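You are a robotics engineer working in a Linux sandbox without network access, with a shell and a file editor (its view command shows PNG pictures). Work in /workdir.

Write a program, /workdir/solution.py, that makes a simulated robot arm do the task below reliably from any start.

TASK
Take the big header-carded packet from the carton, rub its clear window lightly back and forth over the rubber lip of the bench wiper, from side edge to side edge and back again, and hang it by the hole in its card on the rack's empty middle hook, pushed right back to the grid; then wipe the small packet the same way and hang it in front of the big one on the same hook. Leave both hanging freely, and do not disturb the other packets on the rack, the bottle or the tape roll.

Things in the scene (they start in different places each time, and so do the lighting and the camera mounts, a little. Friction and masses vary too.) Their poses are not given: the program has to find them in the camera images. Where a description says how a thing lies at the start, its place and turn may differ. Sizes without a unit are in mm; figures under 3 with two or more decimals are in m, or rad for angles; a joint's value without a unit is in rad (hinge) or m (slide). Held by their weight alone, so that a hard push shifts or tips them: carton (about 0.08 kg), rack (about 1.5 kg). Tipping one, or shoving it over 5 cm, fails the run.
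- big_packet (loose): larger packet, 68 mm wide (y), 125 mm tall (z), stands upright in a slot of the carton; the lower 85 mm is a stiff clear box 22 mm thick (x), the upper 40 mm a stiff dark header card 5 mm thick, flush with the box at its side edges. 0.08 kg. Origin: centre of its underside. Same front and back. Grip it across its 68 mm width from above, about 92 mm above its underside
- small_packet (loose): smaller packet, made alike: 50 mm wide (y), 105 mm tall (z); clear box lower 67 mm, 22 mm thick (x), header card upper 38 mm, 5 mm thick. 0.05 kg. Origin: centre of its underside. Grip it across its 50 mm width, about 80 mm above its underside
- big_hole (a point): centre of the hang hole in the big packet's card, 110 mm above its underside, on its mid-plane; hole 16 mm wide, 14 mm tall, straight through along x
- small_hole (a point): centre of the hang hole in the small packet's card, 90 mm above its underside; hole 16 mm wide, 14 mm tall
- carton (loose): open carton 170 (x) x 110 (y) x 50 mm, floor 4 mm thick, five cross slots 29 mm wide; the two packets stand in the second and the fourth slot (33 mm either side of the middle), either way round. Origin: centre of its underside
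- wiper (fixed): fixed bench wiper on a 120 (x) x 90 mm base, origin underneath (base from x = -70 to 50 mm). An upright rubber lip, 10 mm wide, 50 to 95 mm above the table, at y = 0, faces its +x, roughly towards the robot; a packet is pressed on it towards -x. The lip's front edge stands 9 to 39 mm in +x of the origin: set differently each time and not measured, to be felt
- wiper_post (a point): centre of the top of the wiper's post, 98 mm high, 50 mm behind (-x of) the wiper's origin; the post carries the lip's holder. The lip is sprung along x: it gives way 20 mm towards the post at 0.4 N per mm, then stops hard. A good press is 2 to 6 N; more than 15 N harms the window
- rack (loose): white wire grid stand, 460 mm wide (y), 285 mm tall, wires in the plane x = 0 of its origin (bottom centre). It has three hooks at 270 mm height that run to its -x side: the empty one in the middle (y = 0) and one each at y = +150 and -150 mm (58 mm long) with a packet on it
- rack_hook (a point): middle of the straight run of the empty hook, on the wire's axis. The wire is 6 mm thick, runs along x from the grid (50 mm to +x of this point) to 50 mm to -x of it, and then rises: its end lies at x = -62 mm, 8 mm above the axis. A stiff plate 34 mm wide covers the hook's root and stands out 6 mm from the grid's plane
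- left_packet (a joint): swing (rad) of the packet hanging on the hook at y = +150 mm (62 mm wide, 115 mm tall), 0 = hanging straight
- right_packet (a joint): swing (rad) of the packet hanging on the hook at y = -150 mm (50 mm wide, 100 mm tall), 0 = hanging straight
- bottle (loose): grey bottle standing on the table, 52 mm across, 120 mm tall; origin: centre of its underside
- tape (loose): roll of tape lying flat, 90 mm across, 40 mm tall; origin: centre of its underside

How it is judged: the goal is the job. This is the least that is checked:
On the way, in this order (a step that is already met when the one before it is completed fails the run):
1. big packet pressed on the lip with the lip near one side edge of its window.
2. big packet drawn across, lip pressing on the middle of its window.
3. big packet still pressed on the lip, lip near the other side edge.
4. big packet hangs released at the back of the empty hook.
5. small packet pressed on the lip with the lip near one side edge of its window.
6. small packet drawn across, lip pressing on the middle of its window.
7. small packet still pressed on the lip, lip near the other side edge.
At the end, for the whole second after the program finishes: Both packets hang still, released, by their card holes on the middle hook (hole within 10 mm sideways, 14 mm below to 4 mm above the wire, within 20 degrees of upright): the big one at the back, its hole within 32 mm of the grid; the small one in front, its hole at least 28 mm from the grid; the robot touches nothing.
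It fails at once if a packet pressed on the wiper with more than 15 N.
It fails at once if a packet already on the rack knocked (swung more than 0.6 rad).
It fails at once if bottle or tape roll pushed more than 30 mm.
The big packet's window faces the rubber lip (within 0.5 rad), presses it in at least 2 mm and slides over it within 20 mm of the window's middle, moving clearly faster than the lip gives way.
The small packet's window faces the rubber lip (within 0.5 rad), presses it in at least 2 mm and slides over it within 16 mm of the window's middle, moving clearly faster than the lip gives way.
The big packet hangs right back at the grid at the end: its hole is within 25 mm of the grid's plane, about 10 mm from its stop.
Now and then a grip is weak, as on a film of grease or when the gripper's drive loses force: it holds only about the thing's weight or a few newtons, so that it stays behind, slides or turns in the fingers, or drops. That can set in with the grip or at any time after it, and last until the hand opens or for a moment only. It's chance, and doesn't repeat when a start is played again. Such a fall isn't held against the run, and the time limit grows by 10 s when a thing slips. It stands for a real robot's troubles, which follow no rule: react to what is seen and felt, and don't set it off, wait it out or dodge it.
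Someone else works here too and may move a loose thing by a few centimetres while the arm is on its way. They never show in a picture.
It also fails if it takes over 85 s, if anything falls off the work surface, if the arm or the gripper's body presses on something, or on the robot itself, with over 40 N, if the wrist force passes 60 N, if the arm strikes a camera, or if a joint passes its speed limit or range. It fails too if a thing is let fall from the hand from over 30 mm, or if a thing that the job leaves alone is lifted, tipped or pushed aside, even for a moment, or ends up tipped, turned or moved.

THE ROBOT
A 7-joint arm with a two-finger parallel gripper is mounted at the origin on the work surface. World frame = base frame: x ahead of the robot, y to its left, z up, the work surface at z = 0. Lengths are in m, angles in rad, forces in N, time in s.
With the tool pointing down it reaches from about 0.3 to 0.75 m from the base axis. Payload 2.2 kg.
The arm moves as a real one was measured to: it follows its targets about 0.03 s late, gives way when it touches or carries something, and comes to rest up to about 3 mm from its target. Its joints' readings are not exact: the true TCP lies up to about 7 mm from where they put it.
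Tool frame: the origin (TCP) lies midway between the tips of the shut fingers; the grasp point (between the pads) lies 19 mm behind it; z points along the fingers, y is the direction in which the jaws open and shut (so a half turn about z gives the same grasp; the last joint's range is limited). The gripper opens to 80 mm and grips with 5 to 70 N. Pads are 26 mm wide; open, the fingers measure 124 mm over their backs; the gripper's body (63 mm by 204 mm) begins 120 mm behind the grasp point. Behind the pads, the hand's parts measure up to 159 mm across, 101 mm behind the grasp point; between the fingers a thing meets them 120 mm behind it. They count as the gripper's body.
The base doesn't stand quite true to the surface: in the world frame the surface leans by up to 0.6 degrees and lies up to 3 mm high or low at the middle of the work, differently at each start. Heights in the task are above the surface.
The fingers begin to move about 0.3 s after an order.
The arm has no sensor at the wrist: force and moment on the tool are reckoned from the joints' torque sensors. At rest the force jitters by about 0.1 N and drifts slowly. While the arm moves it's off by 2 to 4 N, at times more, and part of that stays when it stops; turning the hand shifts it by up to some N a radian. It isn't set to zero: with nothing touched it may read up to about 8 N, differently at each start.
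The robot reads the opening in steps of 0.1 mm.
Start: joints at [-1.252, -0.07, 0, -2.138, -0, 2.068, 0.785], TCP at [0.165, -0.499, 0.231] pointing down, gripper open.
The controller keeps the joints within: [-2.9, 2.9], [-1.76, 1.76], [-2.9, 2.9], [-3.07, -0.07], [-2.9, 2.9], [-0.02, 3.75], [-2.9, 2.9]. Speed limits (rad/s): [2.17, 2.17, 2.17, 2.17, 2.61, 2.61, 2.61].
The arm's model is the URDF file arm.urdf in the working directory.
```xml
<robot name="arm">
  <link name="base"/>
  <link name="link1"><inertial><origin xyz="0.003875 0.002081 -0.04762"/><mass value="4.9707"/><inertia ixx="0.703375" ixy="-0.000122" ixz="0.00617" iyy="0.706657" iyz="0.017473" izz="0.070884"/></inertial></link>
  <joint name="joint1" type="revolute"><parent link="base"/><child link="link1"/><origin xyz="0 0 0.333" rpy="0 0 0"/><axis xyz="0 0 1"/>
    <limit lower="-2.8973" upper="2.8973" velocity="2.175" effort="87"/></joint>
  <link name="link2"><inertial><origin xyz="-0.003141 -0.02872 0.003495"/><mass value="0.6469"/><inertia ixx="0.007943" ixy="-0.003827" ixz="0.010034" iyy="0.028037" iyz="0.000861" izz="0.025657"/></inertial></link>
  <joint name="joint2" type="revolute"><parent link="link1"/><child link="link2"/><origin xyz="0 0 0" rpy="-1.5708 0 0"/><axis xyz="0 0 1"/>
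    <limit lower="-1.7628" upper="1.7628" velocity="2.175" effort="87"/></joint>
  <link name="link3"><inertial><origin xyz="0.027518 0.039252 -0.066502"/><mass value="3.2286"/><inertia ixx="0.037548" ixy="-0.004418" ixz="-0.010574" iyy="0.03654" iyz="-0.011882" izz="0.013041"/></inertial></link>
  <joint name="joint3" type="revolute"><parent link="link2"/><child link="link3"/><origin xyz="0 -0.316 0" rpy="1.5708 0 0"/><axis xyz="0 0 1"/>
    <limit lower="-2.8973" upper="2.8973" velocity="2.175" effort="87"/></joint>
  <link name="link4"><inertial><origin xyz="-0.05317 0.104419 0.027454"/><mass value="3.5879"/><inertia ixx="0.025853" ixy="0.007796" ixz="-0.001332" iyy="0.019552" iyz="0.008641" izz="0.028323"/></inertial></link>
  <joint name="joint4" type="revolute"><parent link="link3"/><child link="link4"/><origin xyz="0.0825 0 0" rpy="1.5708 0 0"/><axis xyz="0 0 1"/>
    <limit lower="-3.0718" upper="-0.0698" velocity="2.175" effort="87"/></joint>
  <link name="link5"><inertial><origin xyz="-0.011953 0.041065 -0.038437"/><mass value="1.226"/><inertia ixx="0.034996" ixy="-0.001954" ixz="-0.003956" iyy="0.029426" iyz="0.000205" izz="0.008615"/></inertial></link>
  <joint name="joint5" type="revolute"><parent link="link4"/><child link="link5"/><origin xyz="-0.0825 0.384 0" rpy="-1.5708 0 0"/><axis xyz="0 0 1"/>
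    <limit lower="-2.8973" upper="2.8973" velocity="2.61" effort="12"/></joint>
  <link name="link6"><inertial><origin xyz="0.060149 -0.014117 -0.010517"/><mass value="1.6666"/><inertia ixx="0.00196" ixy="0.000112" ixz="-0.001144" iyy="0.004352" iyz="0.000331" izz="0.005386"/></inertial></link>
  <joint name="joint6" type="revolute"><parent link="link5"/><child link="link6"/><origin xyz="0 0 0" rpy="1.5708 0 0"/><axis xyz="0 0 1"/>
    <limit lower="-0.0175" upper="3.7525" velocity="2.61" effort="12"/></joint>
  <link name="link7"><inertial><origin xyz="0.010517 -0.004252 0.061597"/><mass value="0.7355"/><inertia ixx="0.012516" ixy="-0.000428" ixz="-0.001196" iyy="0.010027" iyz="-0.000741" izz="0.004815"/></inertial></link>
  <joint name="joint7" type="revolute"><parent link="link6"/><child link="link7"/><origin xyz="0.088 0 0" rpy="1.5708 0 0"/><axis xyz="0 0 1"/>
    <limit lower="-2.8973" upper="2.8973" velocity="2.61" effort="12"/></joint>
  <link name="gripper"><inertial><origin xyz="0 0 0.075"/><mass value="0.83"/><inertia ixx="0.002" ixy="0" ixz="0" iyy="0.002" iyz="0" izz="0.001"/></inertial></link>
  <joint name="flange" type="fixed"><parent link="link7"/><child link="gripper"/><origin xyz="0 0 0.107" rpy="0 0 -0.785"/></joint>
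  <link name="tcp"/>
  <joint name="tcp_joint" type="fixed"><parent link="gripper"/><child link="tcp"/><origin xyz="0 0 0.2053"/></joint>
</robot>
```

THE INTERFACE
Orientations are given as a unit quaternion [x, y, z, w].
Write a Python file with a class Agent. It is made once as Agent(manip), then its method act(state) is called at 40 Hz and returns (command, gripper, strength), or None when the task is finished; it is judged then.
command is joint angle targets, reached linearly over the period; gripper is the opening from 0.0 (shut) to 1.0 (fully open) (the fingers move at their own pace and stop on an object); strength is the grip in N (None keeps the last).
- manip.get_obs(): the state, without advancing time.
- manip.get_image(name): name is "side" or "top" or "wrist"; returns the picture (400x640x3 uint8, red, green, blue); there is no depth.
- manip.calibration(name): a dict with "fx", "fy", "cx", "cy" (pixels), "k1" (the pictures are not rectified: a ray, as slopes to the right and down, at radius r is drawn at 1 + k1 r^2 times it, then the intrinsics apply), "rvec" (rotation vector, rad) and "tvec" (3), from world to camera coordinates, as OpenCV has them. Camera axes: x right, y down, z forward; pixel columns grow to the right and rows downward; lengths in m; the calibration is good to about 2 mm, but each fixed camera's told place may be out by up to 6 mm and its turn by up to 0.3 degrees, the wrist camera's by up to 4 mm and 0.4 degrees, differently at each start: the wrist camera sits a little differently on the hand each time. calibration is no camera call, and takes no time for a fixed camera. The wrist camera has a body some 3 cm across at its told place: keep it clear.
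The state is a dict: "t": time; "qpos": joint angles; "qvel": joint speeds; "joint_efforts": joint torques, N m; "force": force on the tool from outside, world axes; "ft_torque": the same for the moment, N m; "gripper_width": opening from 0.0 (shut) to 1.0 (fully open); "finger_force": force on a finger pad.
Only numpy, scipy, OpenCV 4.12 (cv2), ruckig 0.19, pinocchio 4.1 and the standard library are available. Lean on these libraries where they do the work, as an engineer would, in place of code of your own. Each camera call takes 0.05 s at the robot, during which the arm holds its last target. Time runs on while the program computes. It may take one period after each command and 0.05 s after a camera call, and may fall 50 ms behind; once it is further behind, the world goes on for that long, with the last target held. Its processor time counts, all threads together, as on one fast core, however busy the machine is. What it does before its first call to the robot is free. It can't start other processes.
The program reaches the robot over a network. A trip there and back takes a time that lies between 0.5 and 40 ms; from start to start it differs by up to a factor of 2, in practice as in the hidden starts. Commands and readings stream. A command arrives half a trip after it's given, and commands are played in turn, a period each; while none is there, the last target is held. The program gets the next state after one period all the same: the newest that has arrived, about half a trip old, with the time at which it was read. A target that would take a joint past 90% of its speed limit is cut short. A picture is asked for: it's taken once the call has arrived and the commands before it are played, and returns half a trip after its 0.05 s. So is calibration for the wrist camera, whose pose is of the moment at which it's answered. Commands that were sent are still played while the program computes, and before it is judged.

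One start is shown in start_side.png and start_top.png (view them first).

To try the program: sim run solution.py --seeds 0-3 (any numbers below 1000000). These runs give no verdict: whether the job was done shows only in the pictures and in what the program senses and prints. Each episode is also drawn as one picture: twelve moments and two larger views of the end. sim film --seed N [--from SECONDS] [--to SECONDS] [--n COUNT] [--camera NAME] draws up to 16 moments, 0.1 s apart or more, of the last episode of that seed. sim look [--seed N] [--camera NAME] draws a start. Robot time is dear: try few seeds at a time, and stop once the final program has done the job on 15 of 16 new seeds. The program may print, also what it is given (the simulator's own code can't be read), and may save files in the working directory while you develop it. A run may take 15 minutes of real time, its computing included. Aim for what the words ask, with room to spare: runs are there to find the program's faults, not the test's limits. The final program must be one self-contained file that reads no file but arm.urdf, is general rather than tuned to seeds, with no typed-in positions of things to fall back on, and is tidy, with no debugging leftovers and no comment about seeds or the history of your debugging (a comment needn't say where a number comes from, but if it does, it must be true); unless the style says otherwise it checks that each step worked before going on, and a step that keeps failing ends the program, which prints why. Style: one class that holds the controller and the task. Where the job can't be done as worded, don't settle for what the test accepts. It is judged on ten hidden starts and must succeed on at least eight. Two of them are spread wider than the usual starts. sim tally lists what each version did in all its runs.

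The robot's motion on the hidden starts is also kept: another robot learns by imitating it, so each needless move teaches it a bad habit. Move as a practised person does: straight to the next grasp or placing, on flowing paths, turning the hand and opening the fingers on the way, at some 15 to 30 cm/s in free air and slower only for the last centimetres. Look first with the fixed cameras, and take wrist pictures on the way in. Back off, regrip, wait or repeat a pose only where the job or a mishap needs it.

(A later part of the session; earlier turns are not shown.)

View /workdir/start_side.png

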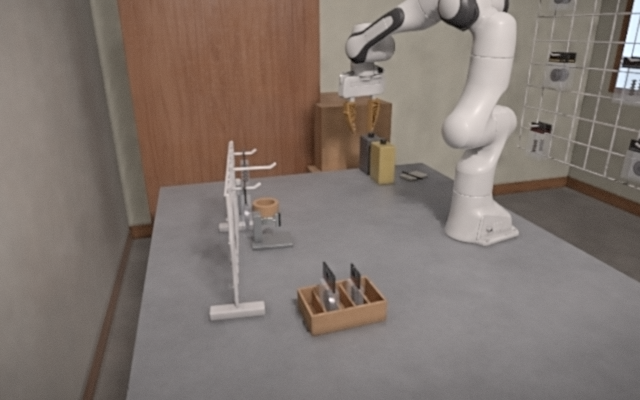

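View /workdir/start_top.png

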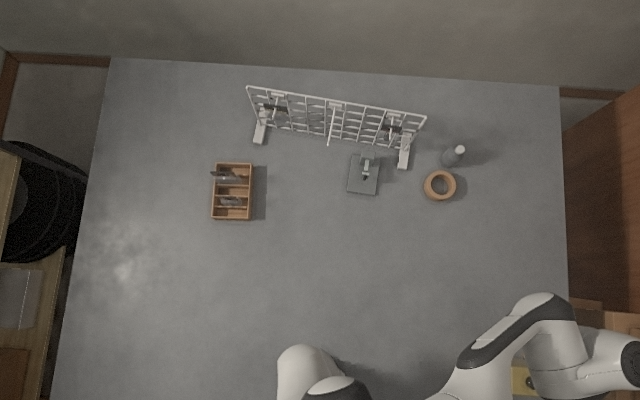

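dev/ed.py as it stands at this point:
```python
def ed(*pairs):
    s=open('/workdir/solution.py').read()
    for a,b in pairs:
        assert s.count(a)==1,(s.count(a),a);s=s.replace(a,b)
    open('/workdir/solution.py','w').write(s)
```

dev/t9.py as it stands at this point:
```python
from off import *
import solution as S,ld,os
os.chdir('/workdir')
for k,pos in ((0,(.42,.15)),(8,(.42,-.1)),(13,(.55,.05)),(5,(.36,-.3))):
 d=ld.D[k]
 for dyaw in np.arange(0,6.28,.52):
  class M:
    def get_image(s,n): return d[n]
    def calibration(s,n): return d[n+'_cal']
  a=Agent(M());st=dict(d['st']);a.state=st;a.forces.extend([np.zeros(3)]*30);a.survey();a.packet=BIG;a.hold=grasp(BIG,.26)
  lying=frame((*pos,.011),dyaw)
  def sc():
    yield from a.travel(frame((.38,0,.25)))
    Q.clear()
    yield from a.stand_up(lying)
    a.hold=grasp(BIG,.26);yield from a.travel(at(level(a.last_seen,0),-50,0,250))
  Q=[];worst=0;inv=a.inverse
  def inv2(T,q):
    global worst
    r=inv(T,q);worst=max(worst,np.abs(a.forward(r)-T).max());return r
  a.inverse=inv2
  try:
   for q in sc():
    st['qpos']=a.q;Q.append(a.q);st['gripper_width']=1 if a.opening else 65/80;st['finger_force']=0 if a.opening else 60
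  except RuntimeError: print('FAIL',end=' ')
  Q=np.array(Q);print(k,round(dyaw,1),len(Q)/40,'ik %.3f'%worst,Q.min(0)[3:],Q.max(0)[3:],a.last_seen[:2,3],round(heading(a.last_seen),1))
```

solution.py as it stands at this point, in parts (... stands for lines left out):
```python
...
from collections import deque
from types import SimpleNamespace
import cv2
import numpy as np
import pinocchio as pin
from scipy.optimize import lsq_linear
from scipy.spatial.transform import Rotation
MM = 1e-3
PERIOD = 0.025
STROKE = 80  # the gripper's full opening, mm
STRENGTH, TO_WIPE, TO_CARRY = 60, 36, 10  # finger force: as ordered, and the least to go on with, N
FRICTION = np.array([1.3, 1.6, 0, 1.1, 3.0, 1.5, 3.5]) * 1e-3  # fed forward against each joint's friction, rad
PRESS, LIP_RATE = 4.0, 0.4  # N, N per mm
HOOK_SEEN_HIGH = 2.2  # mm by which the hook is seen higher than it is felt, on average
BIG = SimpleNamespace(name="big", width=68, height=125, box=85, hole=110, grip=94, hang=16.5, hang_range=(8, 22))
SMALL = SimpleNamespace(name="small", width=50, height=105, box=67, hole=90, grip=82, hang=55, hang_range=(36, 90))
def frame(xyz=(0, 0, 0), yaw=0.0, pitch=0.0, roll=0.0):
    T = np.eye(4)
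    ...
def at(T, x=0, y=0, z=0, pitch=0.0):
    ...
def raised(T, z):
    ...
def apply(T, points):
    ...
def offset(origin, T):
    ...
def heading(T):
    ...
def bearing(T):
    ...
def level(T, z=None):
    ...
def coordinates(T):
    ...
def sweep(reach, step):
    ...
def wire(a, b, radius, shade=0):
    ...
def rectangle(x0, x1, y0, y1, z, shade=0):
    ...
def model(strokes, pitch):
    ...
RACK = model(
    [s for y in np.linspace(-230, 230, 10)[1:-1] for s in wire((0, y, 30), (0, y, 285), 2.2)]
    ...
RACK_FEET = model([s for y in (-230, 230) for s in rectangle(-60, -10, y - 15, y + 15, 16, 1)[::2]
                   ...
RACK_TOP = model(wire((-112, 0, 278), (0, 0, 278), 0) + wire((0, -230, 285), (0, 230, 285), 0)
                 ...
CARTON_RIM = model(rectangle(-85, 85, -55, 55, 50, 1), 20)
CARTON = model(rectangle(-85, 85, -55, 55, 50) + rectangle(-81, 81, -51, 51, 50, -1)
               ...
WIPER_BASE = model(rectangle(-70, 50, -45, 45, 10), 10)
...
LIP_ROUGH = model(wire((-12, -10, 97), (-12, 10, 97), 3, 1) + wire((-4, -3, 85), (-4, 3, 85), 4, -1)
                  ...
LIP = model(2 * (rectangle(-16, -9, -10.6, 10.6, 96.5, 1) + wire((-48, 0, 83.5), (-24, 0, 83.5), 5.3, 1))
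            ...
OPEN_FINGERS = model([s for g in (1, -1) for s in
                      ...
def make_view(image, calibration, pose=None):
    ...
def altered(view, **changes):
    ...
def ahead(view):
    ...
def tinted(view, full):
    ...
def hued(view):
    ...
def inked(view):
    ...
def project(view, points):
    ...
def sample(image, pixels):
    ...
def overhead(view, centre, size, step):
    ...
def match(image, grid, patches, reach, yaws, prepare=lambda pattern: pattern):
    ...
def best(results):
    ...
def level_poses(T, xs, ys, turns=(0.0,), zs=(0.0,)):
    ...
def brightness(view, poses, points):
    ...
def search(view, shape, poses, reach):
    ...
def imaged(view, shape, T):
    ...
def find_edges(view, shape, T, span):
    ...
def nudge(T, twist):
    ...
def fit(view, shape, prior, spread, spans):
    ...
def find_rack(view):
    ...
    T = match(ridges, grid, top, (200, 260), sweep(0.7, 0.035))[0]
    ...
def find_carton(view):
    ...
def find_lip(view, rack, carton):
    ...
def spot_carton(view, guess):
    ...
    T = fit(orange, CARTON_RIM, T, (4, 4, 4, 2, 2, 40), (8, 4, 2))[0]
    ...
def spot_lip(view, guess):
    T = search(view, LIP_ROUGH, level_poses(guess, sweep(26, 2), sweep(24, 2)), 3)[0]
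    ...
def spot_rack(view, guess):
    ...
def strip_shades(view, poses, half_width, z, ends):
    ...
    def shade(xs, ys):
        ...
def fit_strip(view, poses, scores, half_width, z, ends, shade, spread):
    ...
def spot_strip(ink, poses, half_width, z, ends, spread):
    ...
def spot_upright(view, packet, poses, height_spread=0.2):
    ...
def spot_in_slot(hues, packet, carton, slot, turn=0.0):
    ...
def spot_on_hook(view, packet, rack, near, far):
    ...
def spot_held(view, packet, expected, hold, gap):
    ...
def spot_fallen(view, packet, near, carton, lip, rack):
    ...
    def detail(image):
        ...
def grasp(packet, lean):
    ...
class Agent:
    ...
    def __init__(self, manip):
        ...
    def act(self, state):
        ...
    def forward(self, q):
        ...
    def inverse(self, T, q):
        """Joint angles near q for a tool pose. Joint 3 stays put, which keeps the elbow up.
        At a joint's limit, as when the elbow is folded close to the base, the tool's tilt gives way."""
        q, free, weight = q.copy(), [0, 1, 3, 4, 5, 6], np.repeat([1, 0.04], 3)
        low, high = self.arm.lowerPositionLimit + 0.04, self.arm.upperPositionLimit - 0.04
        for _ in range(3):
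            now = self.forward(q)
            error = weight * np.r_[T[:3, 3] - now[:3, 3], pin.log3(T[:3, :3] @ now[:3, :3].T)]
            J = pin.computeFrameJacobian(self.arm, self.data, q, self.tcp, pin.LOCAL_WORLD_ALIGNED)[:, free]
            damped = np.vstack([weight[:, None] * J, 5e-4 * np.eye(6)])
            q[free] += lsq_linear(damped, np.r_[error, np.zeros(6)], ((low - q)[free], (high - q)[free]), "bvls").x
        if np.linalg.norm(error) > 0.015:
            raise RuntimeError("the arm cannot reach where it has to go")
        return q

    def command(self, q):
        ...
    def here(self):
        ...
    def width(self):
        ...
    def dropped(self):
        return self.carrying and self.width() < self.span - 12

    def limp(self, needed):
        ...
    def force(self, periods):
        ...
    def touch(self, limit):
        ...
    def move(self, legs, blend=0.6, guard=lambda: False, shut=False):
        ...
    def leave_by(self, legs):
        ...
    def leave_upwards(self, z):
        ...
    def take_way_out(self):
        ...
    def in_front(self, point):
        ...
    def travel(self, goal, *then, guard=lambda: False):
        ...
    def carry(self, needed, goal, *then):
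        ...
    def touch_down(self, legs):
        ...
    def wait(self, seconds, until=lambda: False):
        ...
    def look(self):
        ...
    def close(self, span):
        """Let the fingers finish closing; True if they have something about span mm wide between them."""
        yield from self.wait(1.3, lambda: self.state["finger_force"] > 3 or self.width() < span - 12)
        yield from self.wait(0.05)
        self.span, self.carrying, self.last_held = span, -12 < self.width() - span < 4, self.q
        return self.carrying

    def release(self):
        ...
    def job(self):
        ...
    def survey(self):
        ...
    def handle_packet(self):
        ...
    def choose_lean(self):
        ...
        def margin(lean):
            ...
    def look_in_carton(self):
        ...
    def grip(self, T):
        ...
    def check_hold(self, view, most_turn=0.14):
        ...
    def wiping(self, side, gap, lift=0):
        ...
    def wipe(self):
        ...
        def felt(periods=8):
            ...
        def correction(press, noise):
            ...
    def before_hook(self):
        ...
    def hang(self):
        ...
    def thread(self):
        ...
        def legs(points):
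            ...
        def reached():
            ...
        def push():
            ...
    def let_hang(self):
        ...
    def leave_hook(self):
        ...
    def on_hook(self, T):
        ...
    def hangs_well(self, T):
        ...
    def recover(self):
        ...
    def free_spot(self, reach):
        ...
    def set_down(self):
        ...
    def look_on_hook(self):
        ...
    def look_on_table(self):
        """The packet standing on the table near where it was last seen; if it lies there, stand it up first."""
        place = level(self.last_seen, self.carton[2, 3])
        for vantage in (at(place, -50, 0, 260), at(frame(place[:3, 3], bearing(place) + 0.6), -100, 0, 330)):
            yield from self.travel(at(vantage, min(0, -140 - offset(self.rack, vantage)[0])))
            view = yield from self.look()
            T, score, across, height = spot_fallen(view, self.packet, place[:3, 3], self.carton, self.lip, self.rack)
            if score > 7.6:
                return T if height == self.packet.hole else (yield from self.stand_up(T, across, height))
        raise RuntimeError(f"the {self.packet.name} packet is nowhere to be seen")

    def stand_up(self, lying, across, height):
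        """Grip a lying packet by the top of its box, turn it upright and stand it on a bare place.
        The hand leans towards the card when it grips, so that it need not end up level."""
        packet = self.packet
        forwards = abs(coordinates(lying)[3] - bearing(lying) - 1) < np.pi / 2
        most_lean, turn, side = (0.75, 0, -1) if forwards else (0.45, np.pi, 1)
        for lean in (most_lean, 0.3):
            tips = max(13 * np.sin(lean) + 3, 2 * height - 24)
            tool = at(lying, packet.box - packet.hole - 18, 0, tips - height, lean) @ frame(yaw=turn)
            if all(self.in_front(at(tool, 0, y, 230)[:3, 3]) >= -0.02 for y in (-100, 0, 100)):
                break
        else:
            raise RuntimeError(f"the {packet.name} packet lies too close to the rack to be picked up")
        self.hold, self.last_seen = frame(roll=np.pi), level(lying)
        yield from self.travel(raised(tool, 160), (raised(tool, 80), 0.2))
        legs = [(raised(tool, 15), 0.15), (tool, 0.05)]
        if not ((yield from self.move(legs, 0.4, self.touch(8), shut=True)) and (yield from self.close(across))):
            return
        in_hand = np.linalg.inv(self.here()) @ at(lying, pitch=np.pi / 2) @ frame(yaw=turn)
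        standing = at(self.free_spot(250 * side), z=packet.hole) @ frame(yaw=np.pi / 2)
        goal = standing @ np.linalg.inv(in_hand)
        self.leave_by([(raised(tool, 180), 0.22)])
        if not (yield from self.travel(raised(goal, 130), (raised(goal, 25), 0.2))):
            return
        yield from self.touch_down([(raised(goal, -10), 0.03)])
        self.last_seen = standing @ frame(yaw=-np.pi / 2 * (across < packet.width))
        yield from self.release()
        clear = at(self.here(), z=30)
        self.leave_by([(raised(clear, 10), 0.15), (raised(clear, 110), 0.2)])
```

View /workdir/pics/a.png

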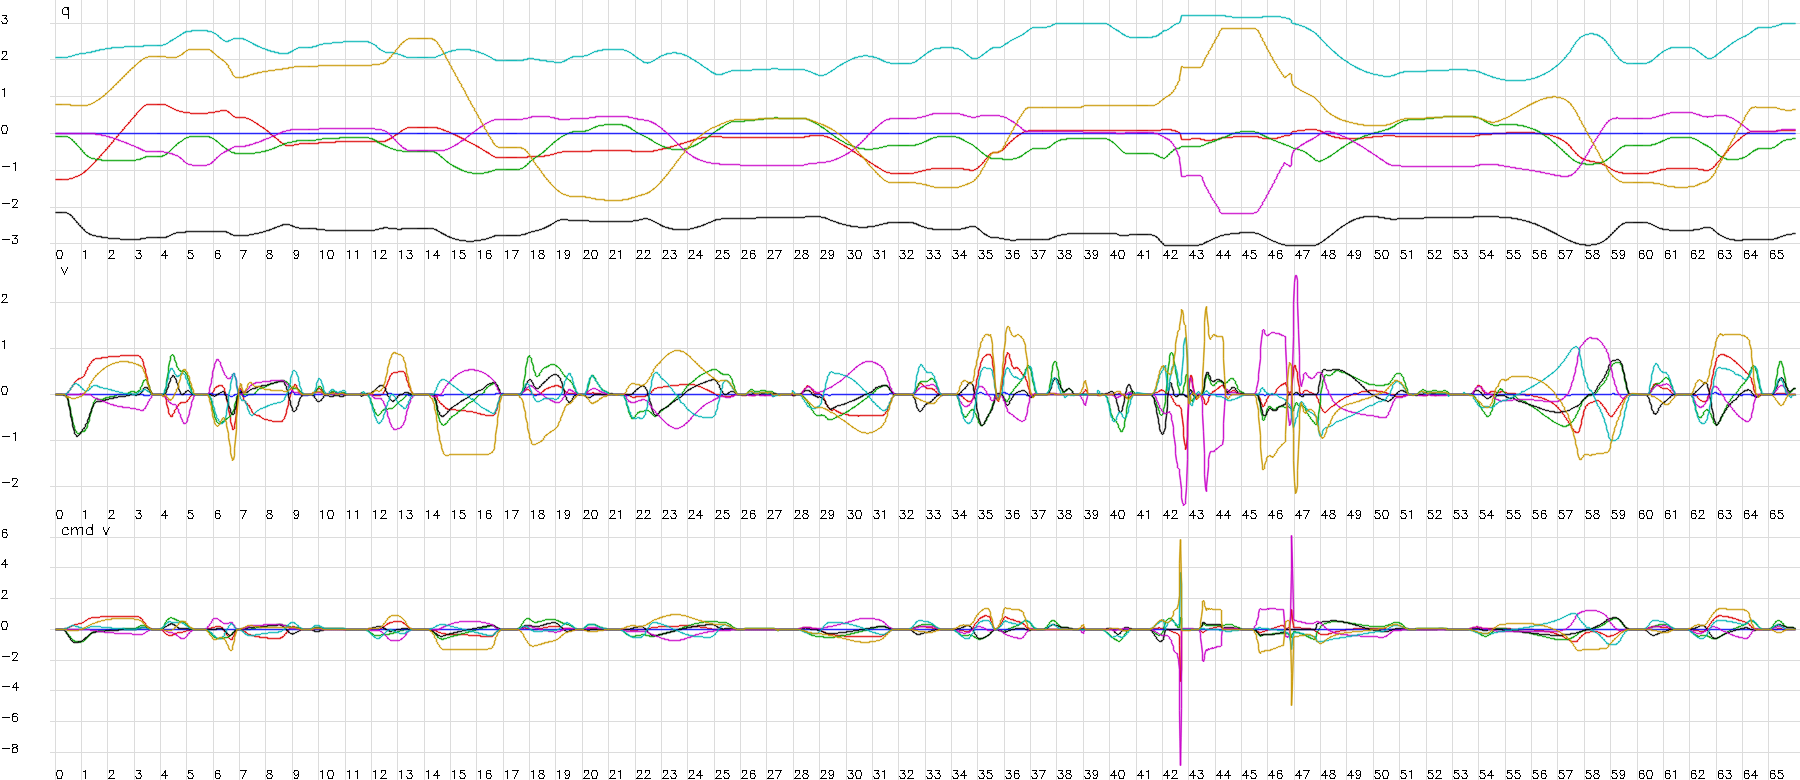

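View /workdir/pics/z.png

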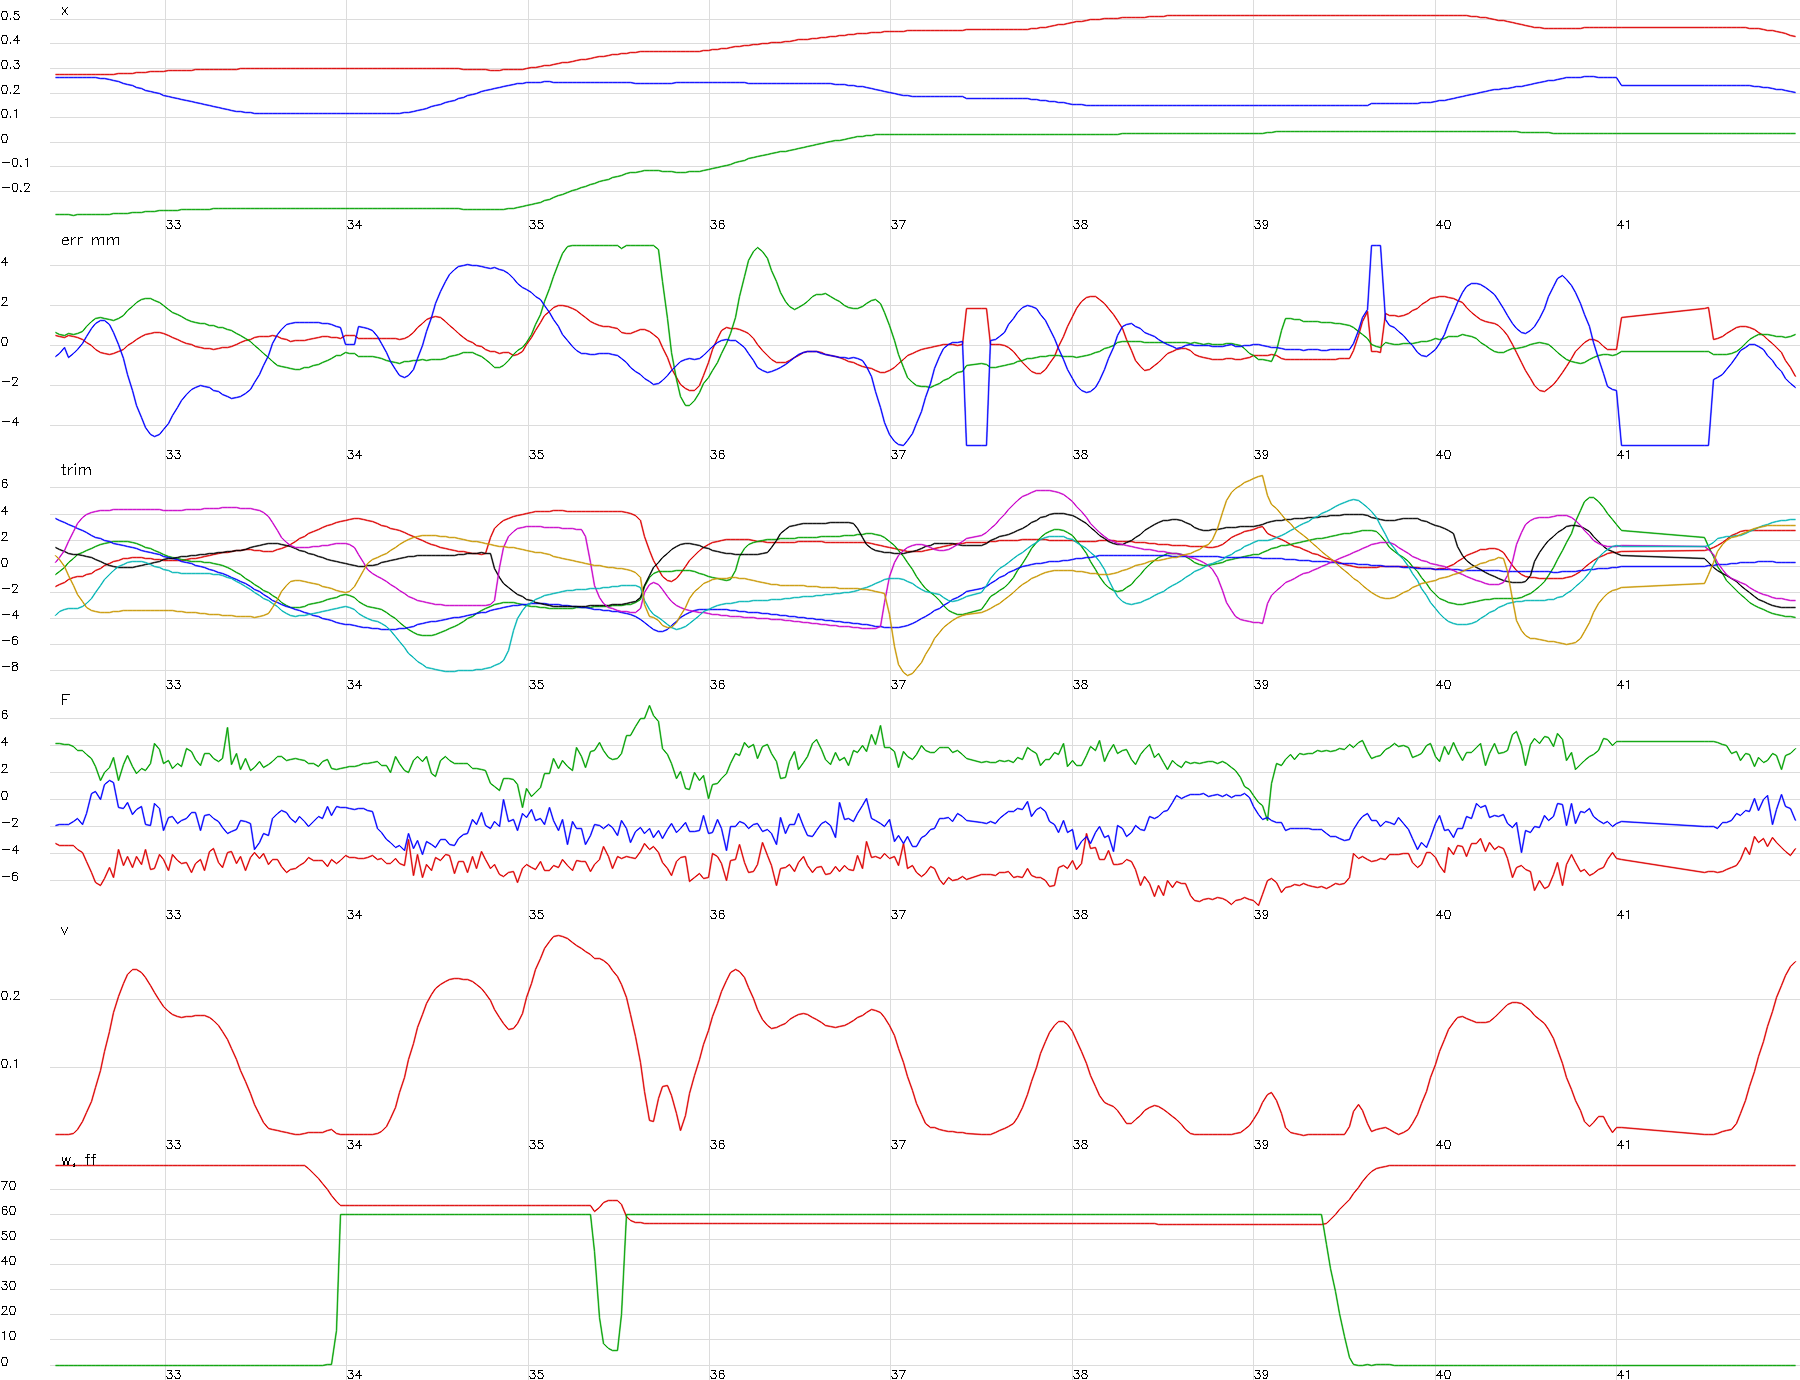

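```bash
cd /workdir/dev; cat > e19.py <<'E'
from ed import ed
ed(('self.carrying and self.width() < self.span - 12','self.carrying and self.width() < 0.55 * self.span'),
('self.width() < span - 12)','self.width() < span - 14)'),('span, -12 < self.width() - span < 4','span, -14 < self.width() - span < 4'),
('''        low, high = self.arm.lowerPositionLimit + 0.04, self.arm.upperPositionLimit - 0.04
''','''        step = 0.7 * PERIOD * self.arm.velocityLimit
        low = np.maximum(self.arm.lowerPositionLimit + 0.04, q - step)
        high = np.minimum(self.arm.upperPositionLimit - 0.04, q + step)
'''),
('"""Joint angles near q for a tool pose. Joint 3','"""Joint angles one period on from q for a tool pose. Joint 3'),
('''        place = level(self.last_seen, self.carton[2, 3])
''','''        table, underside = self.carton[2, 3], self.last_seen[2, 3] - self.packet.hole * MM
        place = level(self.last_seen, underside if abs(underside - table) < 0.012 else table)
'''),
('self.last_seen = standing @ frame(','self.last_seen = level(self.here() @ in_hand) @ frame('))
E
python3 e19.py; sed -i 's/a.stand_up(lying)/a.stand_up(lying,68,11)/' t9.py; python3 t9.py | cut -c1-100 | awk '$5>0.02 || /FAIL/'; for f in 0 40; do python3 t16.py $f | grep -v ^Both | awk '$(NF-4)>1.45 || $NF>20 || $6>1 || /Stop/';echo; done; awk 'length>120{print FILENAME": "FNR": "length}' ../solution.py; sed -n '/^class Agent/,$p' ../solution.py
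```

```text
FAIL 


../solution.py: 354: 121
../solution.py: 460: 131
../solution.py: 824: 122
../solution.py: 949: 124
class Agent:
    """The task is a generator that yields one joint target per period. Its steps return whether they worked.

    All moves steer the frame self.hold, fixed in the tool: the packet as it is, or is about to be, gripped.
    A step leaves its way out in self.way_out, so that the next step's move flows on from it.
    """

    def __init__(self, manip):
        self.manip = manip
        self.arm = pin.buildModelFromUrdf("arm.urdf")
        self.data = self.arm.createData()
        self.tcp = self.arm.getFrameId("tcp")
        self.forces, self.grips = deque(maxlen=30), deque(maxlen=3)
        self.lag, self.trim, self.drag = 2.5, np.zeros(7), np.zeros(7)
        self.opening, self.carrying, self.way_out = 1.0, False, []
        self.script = self.job()

    def act(self, state):
        self.state = state
        self.forces.append(state["force"])
        self.grips.append(state["finger_force"])
        if self.carrying:
            self.doubtful |= state["finger_force"] < 0.7 * STRENGTH
            if state["finger_force"] > 1:
                self.last_held = state["qpos"]
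        try:
            return next(self.script), self.opening, STRENGTH
        except StopIteration:
            return None
        except RuntimeError as reason:
            print(f"Stopped: {reason}.")
            return None

    # ------------------------------------------------------------ controller

    def forward(self, q):
        pin.framesForwardKinematics(self.arm, self.data, q)
        return self.data.oMf[self.tcp].homogeneous.copy()

    def inverse(self, T, q):
        """Joint angles one period on from q for a tool pose. Joint 3 stays put, which keeps the elbow up.
        At a joint's limit, as when the elbow is folded close to the base, the tool's tilt gives way."""
        q, free, weight = q.copy(), [0, 1, 3, 4, 5, 6], np.repeat([1, 0.04], 3)
        step = 0.7 * PERIOD * self.arm.velocityLimit
        low = np.maximum(self.arm.lowerPositionLimit + 0.04, q - step)
        high = np.minimum(self.arm.upperPositionLimit - 0.04, q + step)
        for _ in range(3):
            now = self.forward(q)
            error = weight * np.r_[T[:3, 3] - now[:3, 3], pin.log3(T[:3, :3] @ now[:3, :3].T)]
            J = pin.computeFrameJacobian(self.arm, self.data, q, self.tcp, pin.LOCAL_WORLD_ALIGNED)[:, free]
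            damped = np.vstack([weight[:, None] * J, 5e-4 * np.eye(6)])
            q[free] += lsq_linear(damped, np.r_[error, np.zeros(6)], ((low - q)[free], (high - q)[free]), "bvls").x
        if np.linalg.norm(error) > 0.015:
            raise RuntimeError("the arm cannot reach where it has to go")
        return q

    def command(self, q):
        """The target that brings the joints to q: friction is fed forward, and what error remains after
        the lag (in periods, learnt on the way) is integrated out while the arm is slow."""
        k = int(self.lag)
        step = self.sent[k] - self.sent[k + 1]
        error = self.sent[k] - (self.lag - k) * step - self.state["qpos"]
        self.lag = np.clip(self.lag + 0.05 * error @ step / (step @ step + 2e-4), 0.5, 5.0)
        self.trim = np.clip(self.trim + 0.07 * error / (1 + step @ step / 0.015 ** 2), -0.01, 0.01)
        self.drag += 0.5 * (FRICTION * np.tanh((q - self.q) / 4e-4) - self.drag)
        self.sent.appendleft(q)
        self.q = q
        return q + self.trim + self.drag

    def here(self):
        return self.forward(self.q) @ self.hold

    def width(self):
        return self.state["gripper_width"] * STROKE

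    def dropped(self):
        return self.carrying and self.width() < 0.55 * self.span

    def limp(self, needed):
        return self.carrying and max(self.grips) < needed

    def force(self, periods):
        return np.mean(list(self.forces)[-periods:], axis=0)

    def touch(self, limit):
        """A guard that trips when the force on the tool has changed by limit from what it is now."""
        free = self.force(30)
        return lambda: np.linalg.norm(self.force(5) - free) > limit

    def move(self, legs, blend=0.6, guard=lambda: False, shut=False):
        """Follow legs of (pose, speed), rounded off over blend seconds. If the guard trips or the packet
        drops, brake and return False. With shut, the fingers close on arrival."""
        points = np.array([coordinates(T) for T in [self.here()] + [T for T, _ in legs]])
        steps = np.diff(points, axis=0)
        spans = np.maximum(np.linalg.norm(steps[:, :3], axis=1) / [speed for _, speed in legs],
                           np.linalg.norm(steps[:, 3:] * (1, 1.6, 1), axis=1))
        times = np.r_[0, np.cumsum(spans + 1e-6)]
        window = np.hanning(round(blend / PERIOD) + 2)[1:-1]
        clock = np.arange(1 - len(window), times[-1] / PERIOD + len(window)) * PERIOD
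        path = np.transpose([np.convolve(np.interp(clock, times, p), window / window.sum(), "valid") for p in points.T])
        steps, unhold = np.diff(path, axis=0, append=path[-1:]), np.linalg.inv(self.hold)
        k, end, pace, clear, collision = 0.0, len(path) - 1, 1.0, True, self.touch(20)
        while k < end and pace > 0:
            if collision():
                raise RuntimeError("the arm has run into something")
            clear = clear and not self.dropped() and not guard()
            if clear and shut and (end - k) * PERIOD < 0.3:
                self.opening = 0.0
            k = min(k + pace, end)
            p = path[int(k)] + k % 1 * steps[int(k)]
            q = self.inverse(frame(p[:3], *p[3:]) @ unhold, self.q)
            if clear:  # ease off wherever a joint passes half its speed limit
                load = np.max(np.abs(q - self.q) / (PERIOD * self.arm.velocityLimit))
                pace = min(1.0, pace * np.clip(0.5 / (load + 1e-9), 0.8, 1.06))
            else:  # brake at 1.5 m/s^2
                pace -= 1.5 * PERIOD ** 2 / (np.linalg.norm(steps[int(k)] * np.repeat([1, 0.3], 3)) + 1e-6)
            yield self.command(q)
        return clear

    def leave_by(self, legs):
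        self.way_out = [(T @ np.linalg.inv(self.hold), speed) for T, speed in legs]

    def leave_upwards(self, z):
        self.leave_by([(raised(self.here(), max(0, z - self.here()[2, 3] / MM)), 0.2)])

    def take_way_out(self):
        legs, self.way_out = self.way_out, []
        return [(T @ self.hold, speed) for T, speed in legs]

    def in_front(self, point):
        """How far a point lies in front of the space that is kept clear round the rack's hooks."""
        x, y, _ = apply(np.linalg.inv(self.rack), point)
        return np.interp(abs(y), (0.1, 0.16, 0.24, 0.38), (-0.175, -0.14, -0.14, 0.05)) - x

    def travel(self, goal, *then, guard=lambda: False):
        """Take the way out, then cross to goal round the arm's own base and in front of the rack's hooks."""
        legs = self.take_way_out()
        start = coordinates(legs[-1][0] if legs else self.here())
        for p in np.linspace(start, coordinates(goal), 13)[1:-1]:
            p[:2] *= max(1, min(0.38, np.hypot(*goal[:2, 3])) / np.hypot(*p[:2]))
            p[:3] += min(0, self.in_front(p[:3])) * self.rack[:3, 0]
            legs.append((frame(p[:3], *p[3:]), 0.28))
        return (yield from self.move(legs + [(goal, 0.28), *then], 0.65, guard))

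    def carry(self, needed, goal, *then):
        """Travel with the packet. If the fingers' force falls under needed, stop; go on only if it is back by then."""
        for _ in range(2):
            if (yield from self.travel(goal, *then, guard=lambda: self.limp(needed))):
                return True
            self.leave_upwards(130 + self.packet.hole)
            if self.dropped() or self.limp(needed):
                break
        return False

    def touch_down(self, legs):
        """Lower the packet until it stands, and take the load off it."""
        if not (yield from self.move(legs, 0.35, self.touch(4))):
            yield from self.move([(self.forward(self.state["qpos"]) @ self.hold, 0.04)], 0.15)

    def wait(self, seconds, until=lambda: False):
        for _ in range(round(seconds / PERIOD)):
            if until():
                break
            yield self.command(self.q)

    def look(self):
        yield from self.wait(0.05)
        image = self.manip.get_image("wrist")
        self.state = self.manip.get_obs()
        self.sent.extendleft([self.q] * 3)
        return make_view(image, self.lens, self.forward(self.state["qpos"]) @ self.mount)

    def close(self, span):
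        """Let the fingers finish closing; True if they have something about span mm wide between them."""
        yield from self.wait(1.3, lambda: self.state["finger_force"] > 3 or self.width() < span - 14)
        yield from self.wait(0.05)
        self.span, self.carrying, self.last_held = span, -14 < self.width() - span < 4, self.q
        return self.carrying

    def release(self):
        self.opening, self.carrying = 1.0, False
        yield from self.wait(1.5, lambda: self.width() > self.packet.width + 9)

    # ------------------------------------------------------------ the job

    def job(self):
        self.survey()
        for self.packet in (BIG, SMALL):
            self.last_seen, self.wiped = self.carton, False
            for _ in range(5):
                if (yield from self.handle_packet()):
                    break
                yield from self.recover()
            else:
                raise RuntimeError(f"the {self.packet.name} packet could not be wiped and hung in five tries")
        yield from self.move(self.take_way_out()[:1])
        print("Both packets are wiped and hung.")

    def survey(self):
        """Find the things from the top camera, and the wrist camera's true place from its view of the fingers."""
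        self.q = self.state["qpos"].copy()
        self.sent = deque([self.q] * 8, maxlen=8)
        self.top = make_view(self.manip.get_image("top"), self.manip.calibration("top"))
        self.lens = self.manip.calibration("wrist")
        wrist = make_view(self.manip.get_image("wrist"), self.lens)
        wrist.pose = np.linalg.inv(self.forward(self.q)) @ wrist.pose
        fingers, share = fit(tinted(wrist, 0.06), OPEN_FINGERS, np.eye(4), (2,) * 6, (12, 6, 3, 2))
        self.mount = np.linalg.inv(fingers) @ wrist.pose if share > 0.4 else wrist.pose
        self.rack, rack_score = find_rack(self.top)
        self.carton, carton_score = find_carton(self.top)
        self.lip, lip_score = find_lip(self.top, self.rack, self.carton)
        for name, score in (("rack", rack_score), ("carton", carton_score), ("wiper", lip_score)):
            if score < 0.25:
                raise RuntimeError(f"the top camera does not show the {name}")

    def handle_packet(self):
        """Fetch the packet from wherever it is, and do what is left of its part of the job."""
        self.hold = grasp(self.packet, self.choose_lean())
        if self.on_hook(self.last_seen):
            T = yield from self.look_on_hook()
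            if T is not None:
                return self.hangs_well(T) or ((yield from self.grip(T)) and (yield from self.thread())
                                              and (yield from self.let_hang()))
        T = None
        if (np.abs(offset(self.carton, self.last_seen)[:2]) < (95, 70)).all():
            T = yield from self.look_in_carton()
        self.doubtful = T is None
        if T is None:
            T = yield from self.look_on_table()
        if T is None or not (yield from self.grip(T)):
            return False
        self.leave_by([(at(self.here(), z=70), 0.22), (at(self.here(), -18, 0, 130), 0.25)])
        self.wiped = self.wiped or (yield from self.wipe())
        return self.wiped and (yield from self.hang())

    def choose_lean(self):
        """The least lean that keeps the hand and its camera well clear of the hooks at the carton and the wiper,
        and the flange clear of the arm's base; failing that, the best compromise."""
        poses = ([self.wiping(side, -12) for side in (-1, 0, 1)]
                 + [at(self.carton, x, 0, z + self.packet.hole) for x in (-33, 33) for z in (4, 20)])

        def margin(lean):
            tools = [T @ np.linalg.inv(grasp(self.packet, lean)) for T in poses]
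            rack = np.vstack([apply(np.linalg.inv(tool) @ self.rack, RACK_TOP.at) for tool in tools])
            body = np.linalg.norm(np.maximum(np.abs(rack - (0, 0, -0.19)) - (0.032, 0.102, 0.07), 0), axis=1).min()
            camera = np.linalg.norm(rack - self.mount[:3, 3], axis=1).min()
            reach = min(np.hypot(*at(tool, z=-312)[:2, 3]) for tool in tools)
            return min(0, body - 0.042, 3 * (camera - 0.03), 3 * (reach - 0.305))

        return max((0.26, 0.34, 0.41, 0.47), key=margin)

    def look_in_carton(self):
        packet, untouched = self.packet, self.last_seen is self.carton
        x = -60 if packet is BIG else 33 * self.small_slot - 35
        yield from self.travel(at(level(self.carton), x, -8, 120 + packet.hole))
        view = yield from self.look()
        carton, share = spot_carton(view, self.carton)
        if share < 0.35:
            return None
        self.carton, view = carton, hued(view)
        if not untouched:
            slots = [slot for slot in range(-2, 3) if packet is SMALL or slot != self.small_slot]
            T, score = best(spot_in_slot(view, packet, carton, slot, 0.12) for slot in slots)
            return T if score > 0.08 else None
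        if packet is BIG:
            self.small_slot = max((-1, 1), key=lambda slot: spot_in_slot(view, SMALL, carton, slot)[1]
                                  + spot_in_slot(view, BIG, carton, -slot)[1])
        return spot_in_slot(view, packet, carton, self.small_slot * (1 if packet is SMALL else -1))[0]
< truncated lines 276-284 >
...rward(self.state["qpos"]) @ self.hold) @ T
        self.hold = self.first_hold = self.hold @ frame(miss[:3, 3] * (1, 0, 1), pitch=np.arcsin(miss[0, 2]))
        self.fresh_grip = True
        return True

    def check_hold(self, view, most_turn=0.14):
        """Follow what the packet has slid or turned in the fingers; False if that is too much to go on with."""
        expected = view.pose @ np.linalg.inv(self.mount) @ self.first_hold
        (x, _, z), score = spot_held(view, self.packet, expected, self.first_hold, self.width())
        if score < 0.1:
            return False
        slid = abs(z) > 14
        # The picture gives the height less well than a firm grip from the carton does, and badly if the card glints.
        z *= 0.0 if score < 0.6 else 1.0 if abs(z) > 6 else 0.7 if self.doubtful else 0.0
        if self.fresh_grip:  # nothing has pushed on the packet yet, so it has not turned
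            self.hold, self.first_hold = at(self.first_hold, x, 0, z), at(self.first_hold, x)
            self.fresh_grip = False
            return -5 < x < 8 and not slid
        top, lever = self.packet.height - self.packet.hole, max(35 + z, 20)
        turn = np.arctan((x - np.clip(x, -1.2, 1.2)) / lever)
        self.hold = at(at(self.first_hold, x, 0, top + z, turn), z=-top)
        return abs(turn) < most_turn and not slid

    def wiping(self, side, gap, lift=0):
        """The packet facing the lip across gap mm, with the lip at one side edge of its window (side = +-1)."""
        packet = self.packet
        return at(self.lip, 11 + gap, side * (packet.width / 2 - 4.5),
                  76 + packet.hole - packet.box / 2 + lift) @ frame(yaw=np.pi)

    def wipe(self):
        """Press the window on the lip at one side edge, draw it across to the other and back."""
        side = np.sign(offset(self.lip, self.last_seen)[1]) or 1
        self.lip = level(self.lip, self.carton[2, 3])
        if not (yield from self.carry(TO_WIPE, self.wiping(side, 60, 90), (self.wiping(side, 50, 35), 0.2))):
            return False
        view = yield from self.look()
        self.lip, score = spot_lip(ahead(view), self.lip)
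        if score < 0.25:
            raise RuntimeError("the wrist camera does not show the wiper's lip")
        if not self.check_hold(view):
            self.leave_by([(self.wiping(side, 60, 90), 0.2)])
            return False
        free = self.force(30)

        def felt(periods=8):
            return (self.force(periods) - free) @ self.lip[:3, 0]

        def correction(press, noise):
            """The lip was seen to a mm or two; go by feel where the press is off by more than the reading's noise."""
            return (abs(PRESS - press) > noise) * 0.6 * (PRESS - press) / LIP_RATE

        depth = 1 + PRESS / LIP_RATE
        good = yield from self.move([(self.wiping(side, 8), 0.15), (self.wiping(side, -depth), 0.04)], 0.5,
                                    lambda: felt(3) > 9)
        if good and correction(felt(4), 2.6):
            depth += correction(felt(4), 2.6)
            good = yield from self.move([(self.wiping(side, -depth), 0.04)], 0.25, lambda: felt(3) > 9)
        for end in (-side, side):
            good = good and (yield from self.move([(self.wiping(end, -depth), 0.09)], 0.45, lambda: not 0.8 < felt() < 9))
            good = good and felt(30) > 1.7
            depth = min(depth + correction(felt(30), 1.4), 17)
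        side = offset(self.lip, self.here())[1] / (self.packet.width / 2 - 4.5)
        self.leave_by([(self.wiping(side, 25), 0.15), (self.wiping(side, 45, 90), 0.25)])
        return good

    def before_hook(self):
        return at(level(self.rack), -170, 0, 293)

    def hang(self):
        """Bring the packet before the hook, place the hook exactly, thread the packet on and let it go."""
        self.rack = level(self.rack, self.carton[2, 3] + 0.004) if self.packet is BIG else self.rack
        if not (yield from self.carry(TO_CARRY, self.before_hook())):
            return False
        self.aim, misses = np.zeros(2), 0
        for _ in range(5):
            view = yield from self.look()
            rack, share = spot_rack(ahead(view), level(self.rack))
            if not self.check_hold(view):
                self.wiped = misses > 0  # if it turned on the lip, its window did not lie flat on it
                return False
            if self.limp(TO_CARRY):
                return False
            if share < 0.45:
                yield from self.move([(at(self.here(), -10, 0, 30), 0.15)])
                continue
            self.rack = rack
            if np.hypot(*offset(self.before_hook(), self.here())[:2]) < 22:
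                if (yield from self.thread()):
                    return (yield from self.let_hang())
                misses += 1
                if self.dropped() or misses == 2:
                    return False
            if not (yield from self.move(self.take_way_out() + [(self.before_hook(), 0.15)], 0.45)):
                return False
        raise RuntimeError("the wrist camera does not show the rack's hook")

    def thread(self):
        """Run the hole down the hook's raised end, the card tipped forward to suit it, and along the wire.
        Give way wherever the wire pushes across the hole, since the rack is easily dragged."""
        fingertips = apply(np.linalg.inv(self.hold), (13 * MM, 0, 0))[0] / MM
        hang, free = self.packet.hang + np.clip(fingertips - 14.5, 0, 4), self.force(30)
        course = [(-126, 284, 0.17, 0.12), (-112, 279.5, 0.17, 0.04), (-100, 271, 0.17, 0.04), (-92, 269.5, 0.17, 0.06),
                  (-hang - 8, 269, 0, 0.1), (-hang, 267.5, 0, 0.04)]

        def legs(points):
            y, z = self.aim - (0, HOOK_SEEN_HIGH)
            return [(at(self.rack, x, y, z + height, pitch), speed) for x, height, pitch, speed in points]

        def reached():
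            return offset(self.rack, self.here())[0]

        def push():
            return (self.force(5) - free) @ self.rack[:3, :3]

        for _ in range(5):
            to_go = [point for point in course[:-1] if point[0] > reached()] + course[-1:]
            clear = yield from self.move(legs(to_go), 0.45, lambda: reached() > -122 and np.linalg.norm(push()) > 4)
            if clear or self.dropped():
                break
            along, across = push()[0], push()[1:]
            ease = 2.5 * np.sign(across) * (np.abs(across) > 1.8)
            if -along > max(3, np.linalg.norm(across)):
                # Stopped by the hook's tip: a hole that is too high slides on, so this one was probably too low.
                self.aim = self.aim + (ease[0], 4 * (reached() < -100))
                break
            self.aim = self.aim + ease
            yield from self.move([(at(self.here(), 0, *ease), 0.03)], 0.2)
        self.leave_by(legs(point for point in course[::-1] if point[0] < reached() - 1))
        return not self.dropped() and (clear or reached() > -hang - 5)

    def let_hang(self):
        """Let go if the hook has not swept the card aside, and so is through it; then see how the packet hangs."""
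        if not self.check_hold((yield from self.look()), most_turn=0.5):
            return False
        self.last_seen = self.here()
        yield from self.release()
        self.leave_hook()
        distance = -offset(self.rack, self.last_seen)[0]
        T, score = spot_on_hook((yield from self.look()), self.packet, self.rack, max(8, distance - 12), distance + 12)
        return score > 0.15 and self.hangs_well(T)

    def leave_hook(self):
        x = offset(self.rack, self.here())[0]
        self.leave_by([(at(self.rack, x - 35, 0, 325), 0.18), (at(self.rack, min(x - 40, -140), 0, 335), 0.25)])

    def on_hook(self, T):
        x, y, z = offset(self.rack, T)
        return x > -125 and abs(y) < 30 and z > 230

    def hangs_well(self, T):
        near, far = self.packet.hang_range
        return near < -offset(self.rack, T)[0] < far

    # ------------------------------------------------------------ mishaps

    def recover(self):
        """End up with an empty, open hand, and the packet's whereabouts in self.last_seen."""
        if self.carrying and not self.dropped():
            print(f"{self.state['t']:.1f} s: setting the {self.packet.name} packet down to grip it afresh.")
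            yield from self.set_down()
        if self.carrying:
            print(f"{self.state['t']:.1f} s: the {self.packet.name} packet slipped out of the fingers.")
            self.last_seen = self.forward(self.last_held) @ self.hold
        if self.opening < 1 or not self.way_out:
            yield from self.release()
            if self.on_hook(self.here()):
                self.leave_hook()
            else:
                self.leave_upwards(210)

    def free_spot(self, reach):
        """A bare place on the table, heading outwards, with reach mm to its left bare too."""
        step = 0.005
        grey, grid = overhead(self.top, (0.4, 0, 0.02), (0.6, 1.4), step)
        bare = cv2.morphologyEx(grey, cv2.MORPH_GRADIENT, np.ones((3, 3))) < 20
        room = cv2.distanceTransform(bare.astype(np.uint8), cv2.DIST_L2, 3) * step
        choices = []
        for radius in (400, 430, 460):
            for turn in sweep(0.7, 0.1):
                spot = at(frame(yaw=turn), radius)
                points = apply(spot, np.linspace((0, 0, 0), (0, reach * MM, 0), 7))
                cells = np.clip(((points - grid[0, 0]) / step).astype(int)[:, :2], 0, np.array(room.shape) - 1)
                score = min(room[tuple(cells.T)].min(), 0.1, -offset(self.rack, spot)[0] * MM - 0.12)
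                choices.append((level(spot, self.carton[2, 3]), score - 0.05 * np.linalg.norm((spot - self.here())[:2, 3])))
        return best(choices)[0]

    def set_down(self):
        """Stand the held packet back where it was if it has barely left, else on a bare place on the table."""
        if np.linalg.norm(offset(self.last_seen, self.here())) < 45 and not self.on_hook(self.here()):
            yield from self.touch_down([(at(self.last_seen, z=6), 0.05)])
        else:
            standing = at(self.free_spot(0), z=self.packet.hole)
            if not (yield from self.travel(at(standing, z=125), (at(standing, z=45), 0.2))):
                return
            self.check_hold((yield from self.look()))
            yield from self.touch_down([(at(standing, z=15), 0.1), (at(standing, z=-8), 0.025)])
        self.last_seen = self.here()
        yield from self.release()

    def look_on_hook(self):
        yield from self.move(self.take_way_out()[:1] + [(at(level(self.rack), -120, 0, 340), 0.2)])
        view = yield from self.look()
        rack, share = spot_rack(ahead(view), level(self.rack))
        self.rack = rack if share > 0.45 else self.rack
        T, score = spot_on_hook(view, self.packet, self.rack, 8 if self.packet is BIG else 30, 108)
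        return T if score > 0.2 else None

    def look_on_table(self):
        """The packet standing on the table near where it was last seen; if it lies there, stand it up first."""
        table, underside = self.carton[2, 3], self.last_seen[2, 3] - self.packet.hole * MM
        place = level(self.last_seen, underside if abs(underside - table) < 0.012 else table)
        for vantage in (at(place, -50, 0, 260), at(frame(place[:3, 3], bearing(place) + 0.6), -100, 0, 330)):
            yield from self.travel(at(vantage, min(0, -140 - offset(self.rack, vantage)[0])))
            view = yield from self.look()
            T, score, across, height = spot_fallen(view, self.packet, place[:3, 3], self.carton, self.lip, self.rack)
            if score > 7.6:
                return T if height == self.packet.hole else (yield from self.stand_up(T, across, height))
        raise RuntimeError(f"the {self.packet.name} packet is nowhere to be seen")

    def stand_up(self, lying, across, height):
        """Grip a lying packet by the top of its box, turn it upright and stand it on a bare place.
        The hand leans towards the card when it grips, so that it need not end up level."""
        packet = self.packet
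        forwards = abs(coordinates(lying)[3] - bearing(lying) - 1) < np.pi / 2
        most_lean, turn, side = (0.75, 0, -1) if forwards else (0.45, np.pi, 1)
        for lean in (most_lean, 0.3):
            tips = max(13 * np.sin(lean) + 3, 2 * height - 24)
            tool = at(lying, packet.box - packet.hole - 18, 0, tips - height, lean) @ frame(yaw=turn)
            if all(self.in_front(at(tool, 0, y, 230)[:3, 3]) >= -0.02 for y in (-100, 0, 100)):
                break
        else:
            raise RuntimeError(f"the {packet.name} packet lies too close to the rack to be picked up")
        self.hold, self.last_seen = frame(roll=np.pi), level(lying)
        yield from self.travel(raised(tool, 160), (raised(tool, 80), 0.2))
        legs = [(raised(tool, 15), 0.15), (tool, 0.05)]
        if not ((yield from self.move(legs, 0.4, self.touch(8), shut=True)) and (yield from self.close(across))):
            return
        in_hand = np.linalg.inv(self.here()) @ at(lying, pitch=np.pi / 2) @ frame(yaw=turn)
        standing = at(self.free_spot(250 * side), z=packet.hole) @ frame(yaw=np.pi / 2)
        goal = standing @ np.linalg.inv(in_hand)
        self.leave_by([(raised(tool, 180), 0.22)])
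        if not (yield from self.travel(raised(goal, 130), (raised(goal, 25), 0.2))):
            return
        yield from self.touch_down([(raised(goal, -10), 0.03)])
        self.last_seen = level(self.here() @ in_hand) @ frame(yaw=-np.pi / 2 * (across < packet.width))
        yield from self.release()
        clear = at(self.here(), z=30)
        self.leave_by([(raised(clear, 10), 0.15), (raised(clear, 110), 0.2)])
Traceback (most recent call last):
  File "/workdir/dev/t9.py", line 26, in <module>
    Q=np.array(Q);print(k,round(dyaw,1),len(Q)/40,'ik %.3f'%worst,Q.min(0)[3:],Q.max(0)[3:],a.last_seen[:2,3],round(heading(a.last_seen),1))
                                                                  ~~~~~^^^
ValueError: zero-size array to reduction operation minimum which has no identity
Traceback (most recent call last):
  File "/workdir/dev/t16.py", line 42, in <module>
    r=a.act(st)
  File "/workdir/solution.py", line 516, in act
    return next(self.script), self.opening, STRENGTH
           ~~~~^^^^^^^^^^^^^
  File "/workdir/solution.py", line 680, in job
    if (yield from self.handle_packet()):
        ^^^^^^^^^^^^^^^^^^^^^^^^^^^^^^^
  File "/workdir/solution.py", line 723, in handle_packet
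    return self.wiped and (yield from self.hang())
                           ^^^^^^^^^^^^^^^^^^^^^^
  File "/workdir/solution.py", line 854, in hang
    return (yield from self.let_hang())
            ^^^^^^^^^^^^^^^^^^^^^^^^^^
  File "/workdir/solution.py", line 898, in let_hang
    if not self.check_hold((yield from self.look()), most_turn=0.5):
           ~~~~~~~~~~~~~~~^^^^^^^^^^^^^^^^^^^^^^^^^^^^^^^^^^^^^^^^^
TypeError: A.check_hold() got an unexpected keyword argument 'most_turn'
Traceback (most recent call last):
  File "/workdir/dev/t16.py", line 42, in <module>
    r=a.act(st)
  File "/workdir/solution.py", line 516, in act
    return next(self.script), self.opening, STRENGTH
           ~~~~^^^^^^^^^^^^^
  File "/workdir/solution.py", line 680, in job
    if (yield from self.handle_packet()):
        ^^^^^^^^^^^^^^^^^^^^^^^^^^^^^^^
  File "/workdir/solution.py", line 723, in handle_packet
    return self.wiped and (yield from self.hang())
                           ^^^^^^^^^^^^^^^^^^^^^^
  File "/workdir/solution.py", line 854, in hang
    return (yield from self.let_hang())
            ^^^^^^^^^^^^^^^^^^^^^^^^^^
  File "/workdir/solution.py", line 898, in let_hang
    if not self.check_hold((yield from self.look()), most_turn=0.5):
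           ~~~~~~~~~~~~~~~^^^^^^^^^^^^^^^^^^^^^^^^^^^^^^^^^^^^^^^^^
TypeError: A.check_hold() got an unexpected keyword argument 'most_turn'
```

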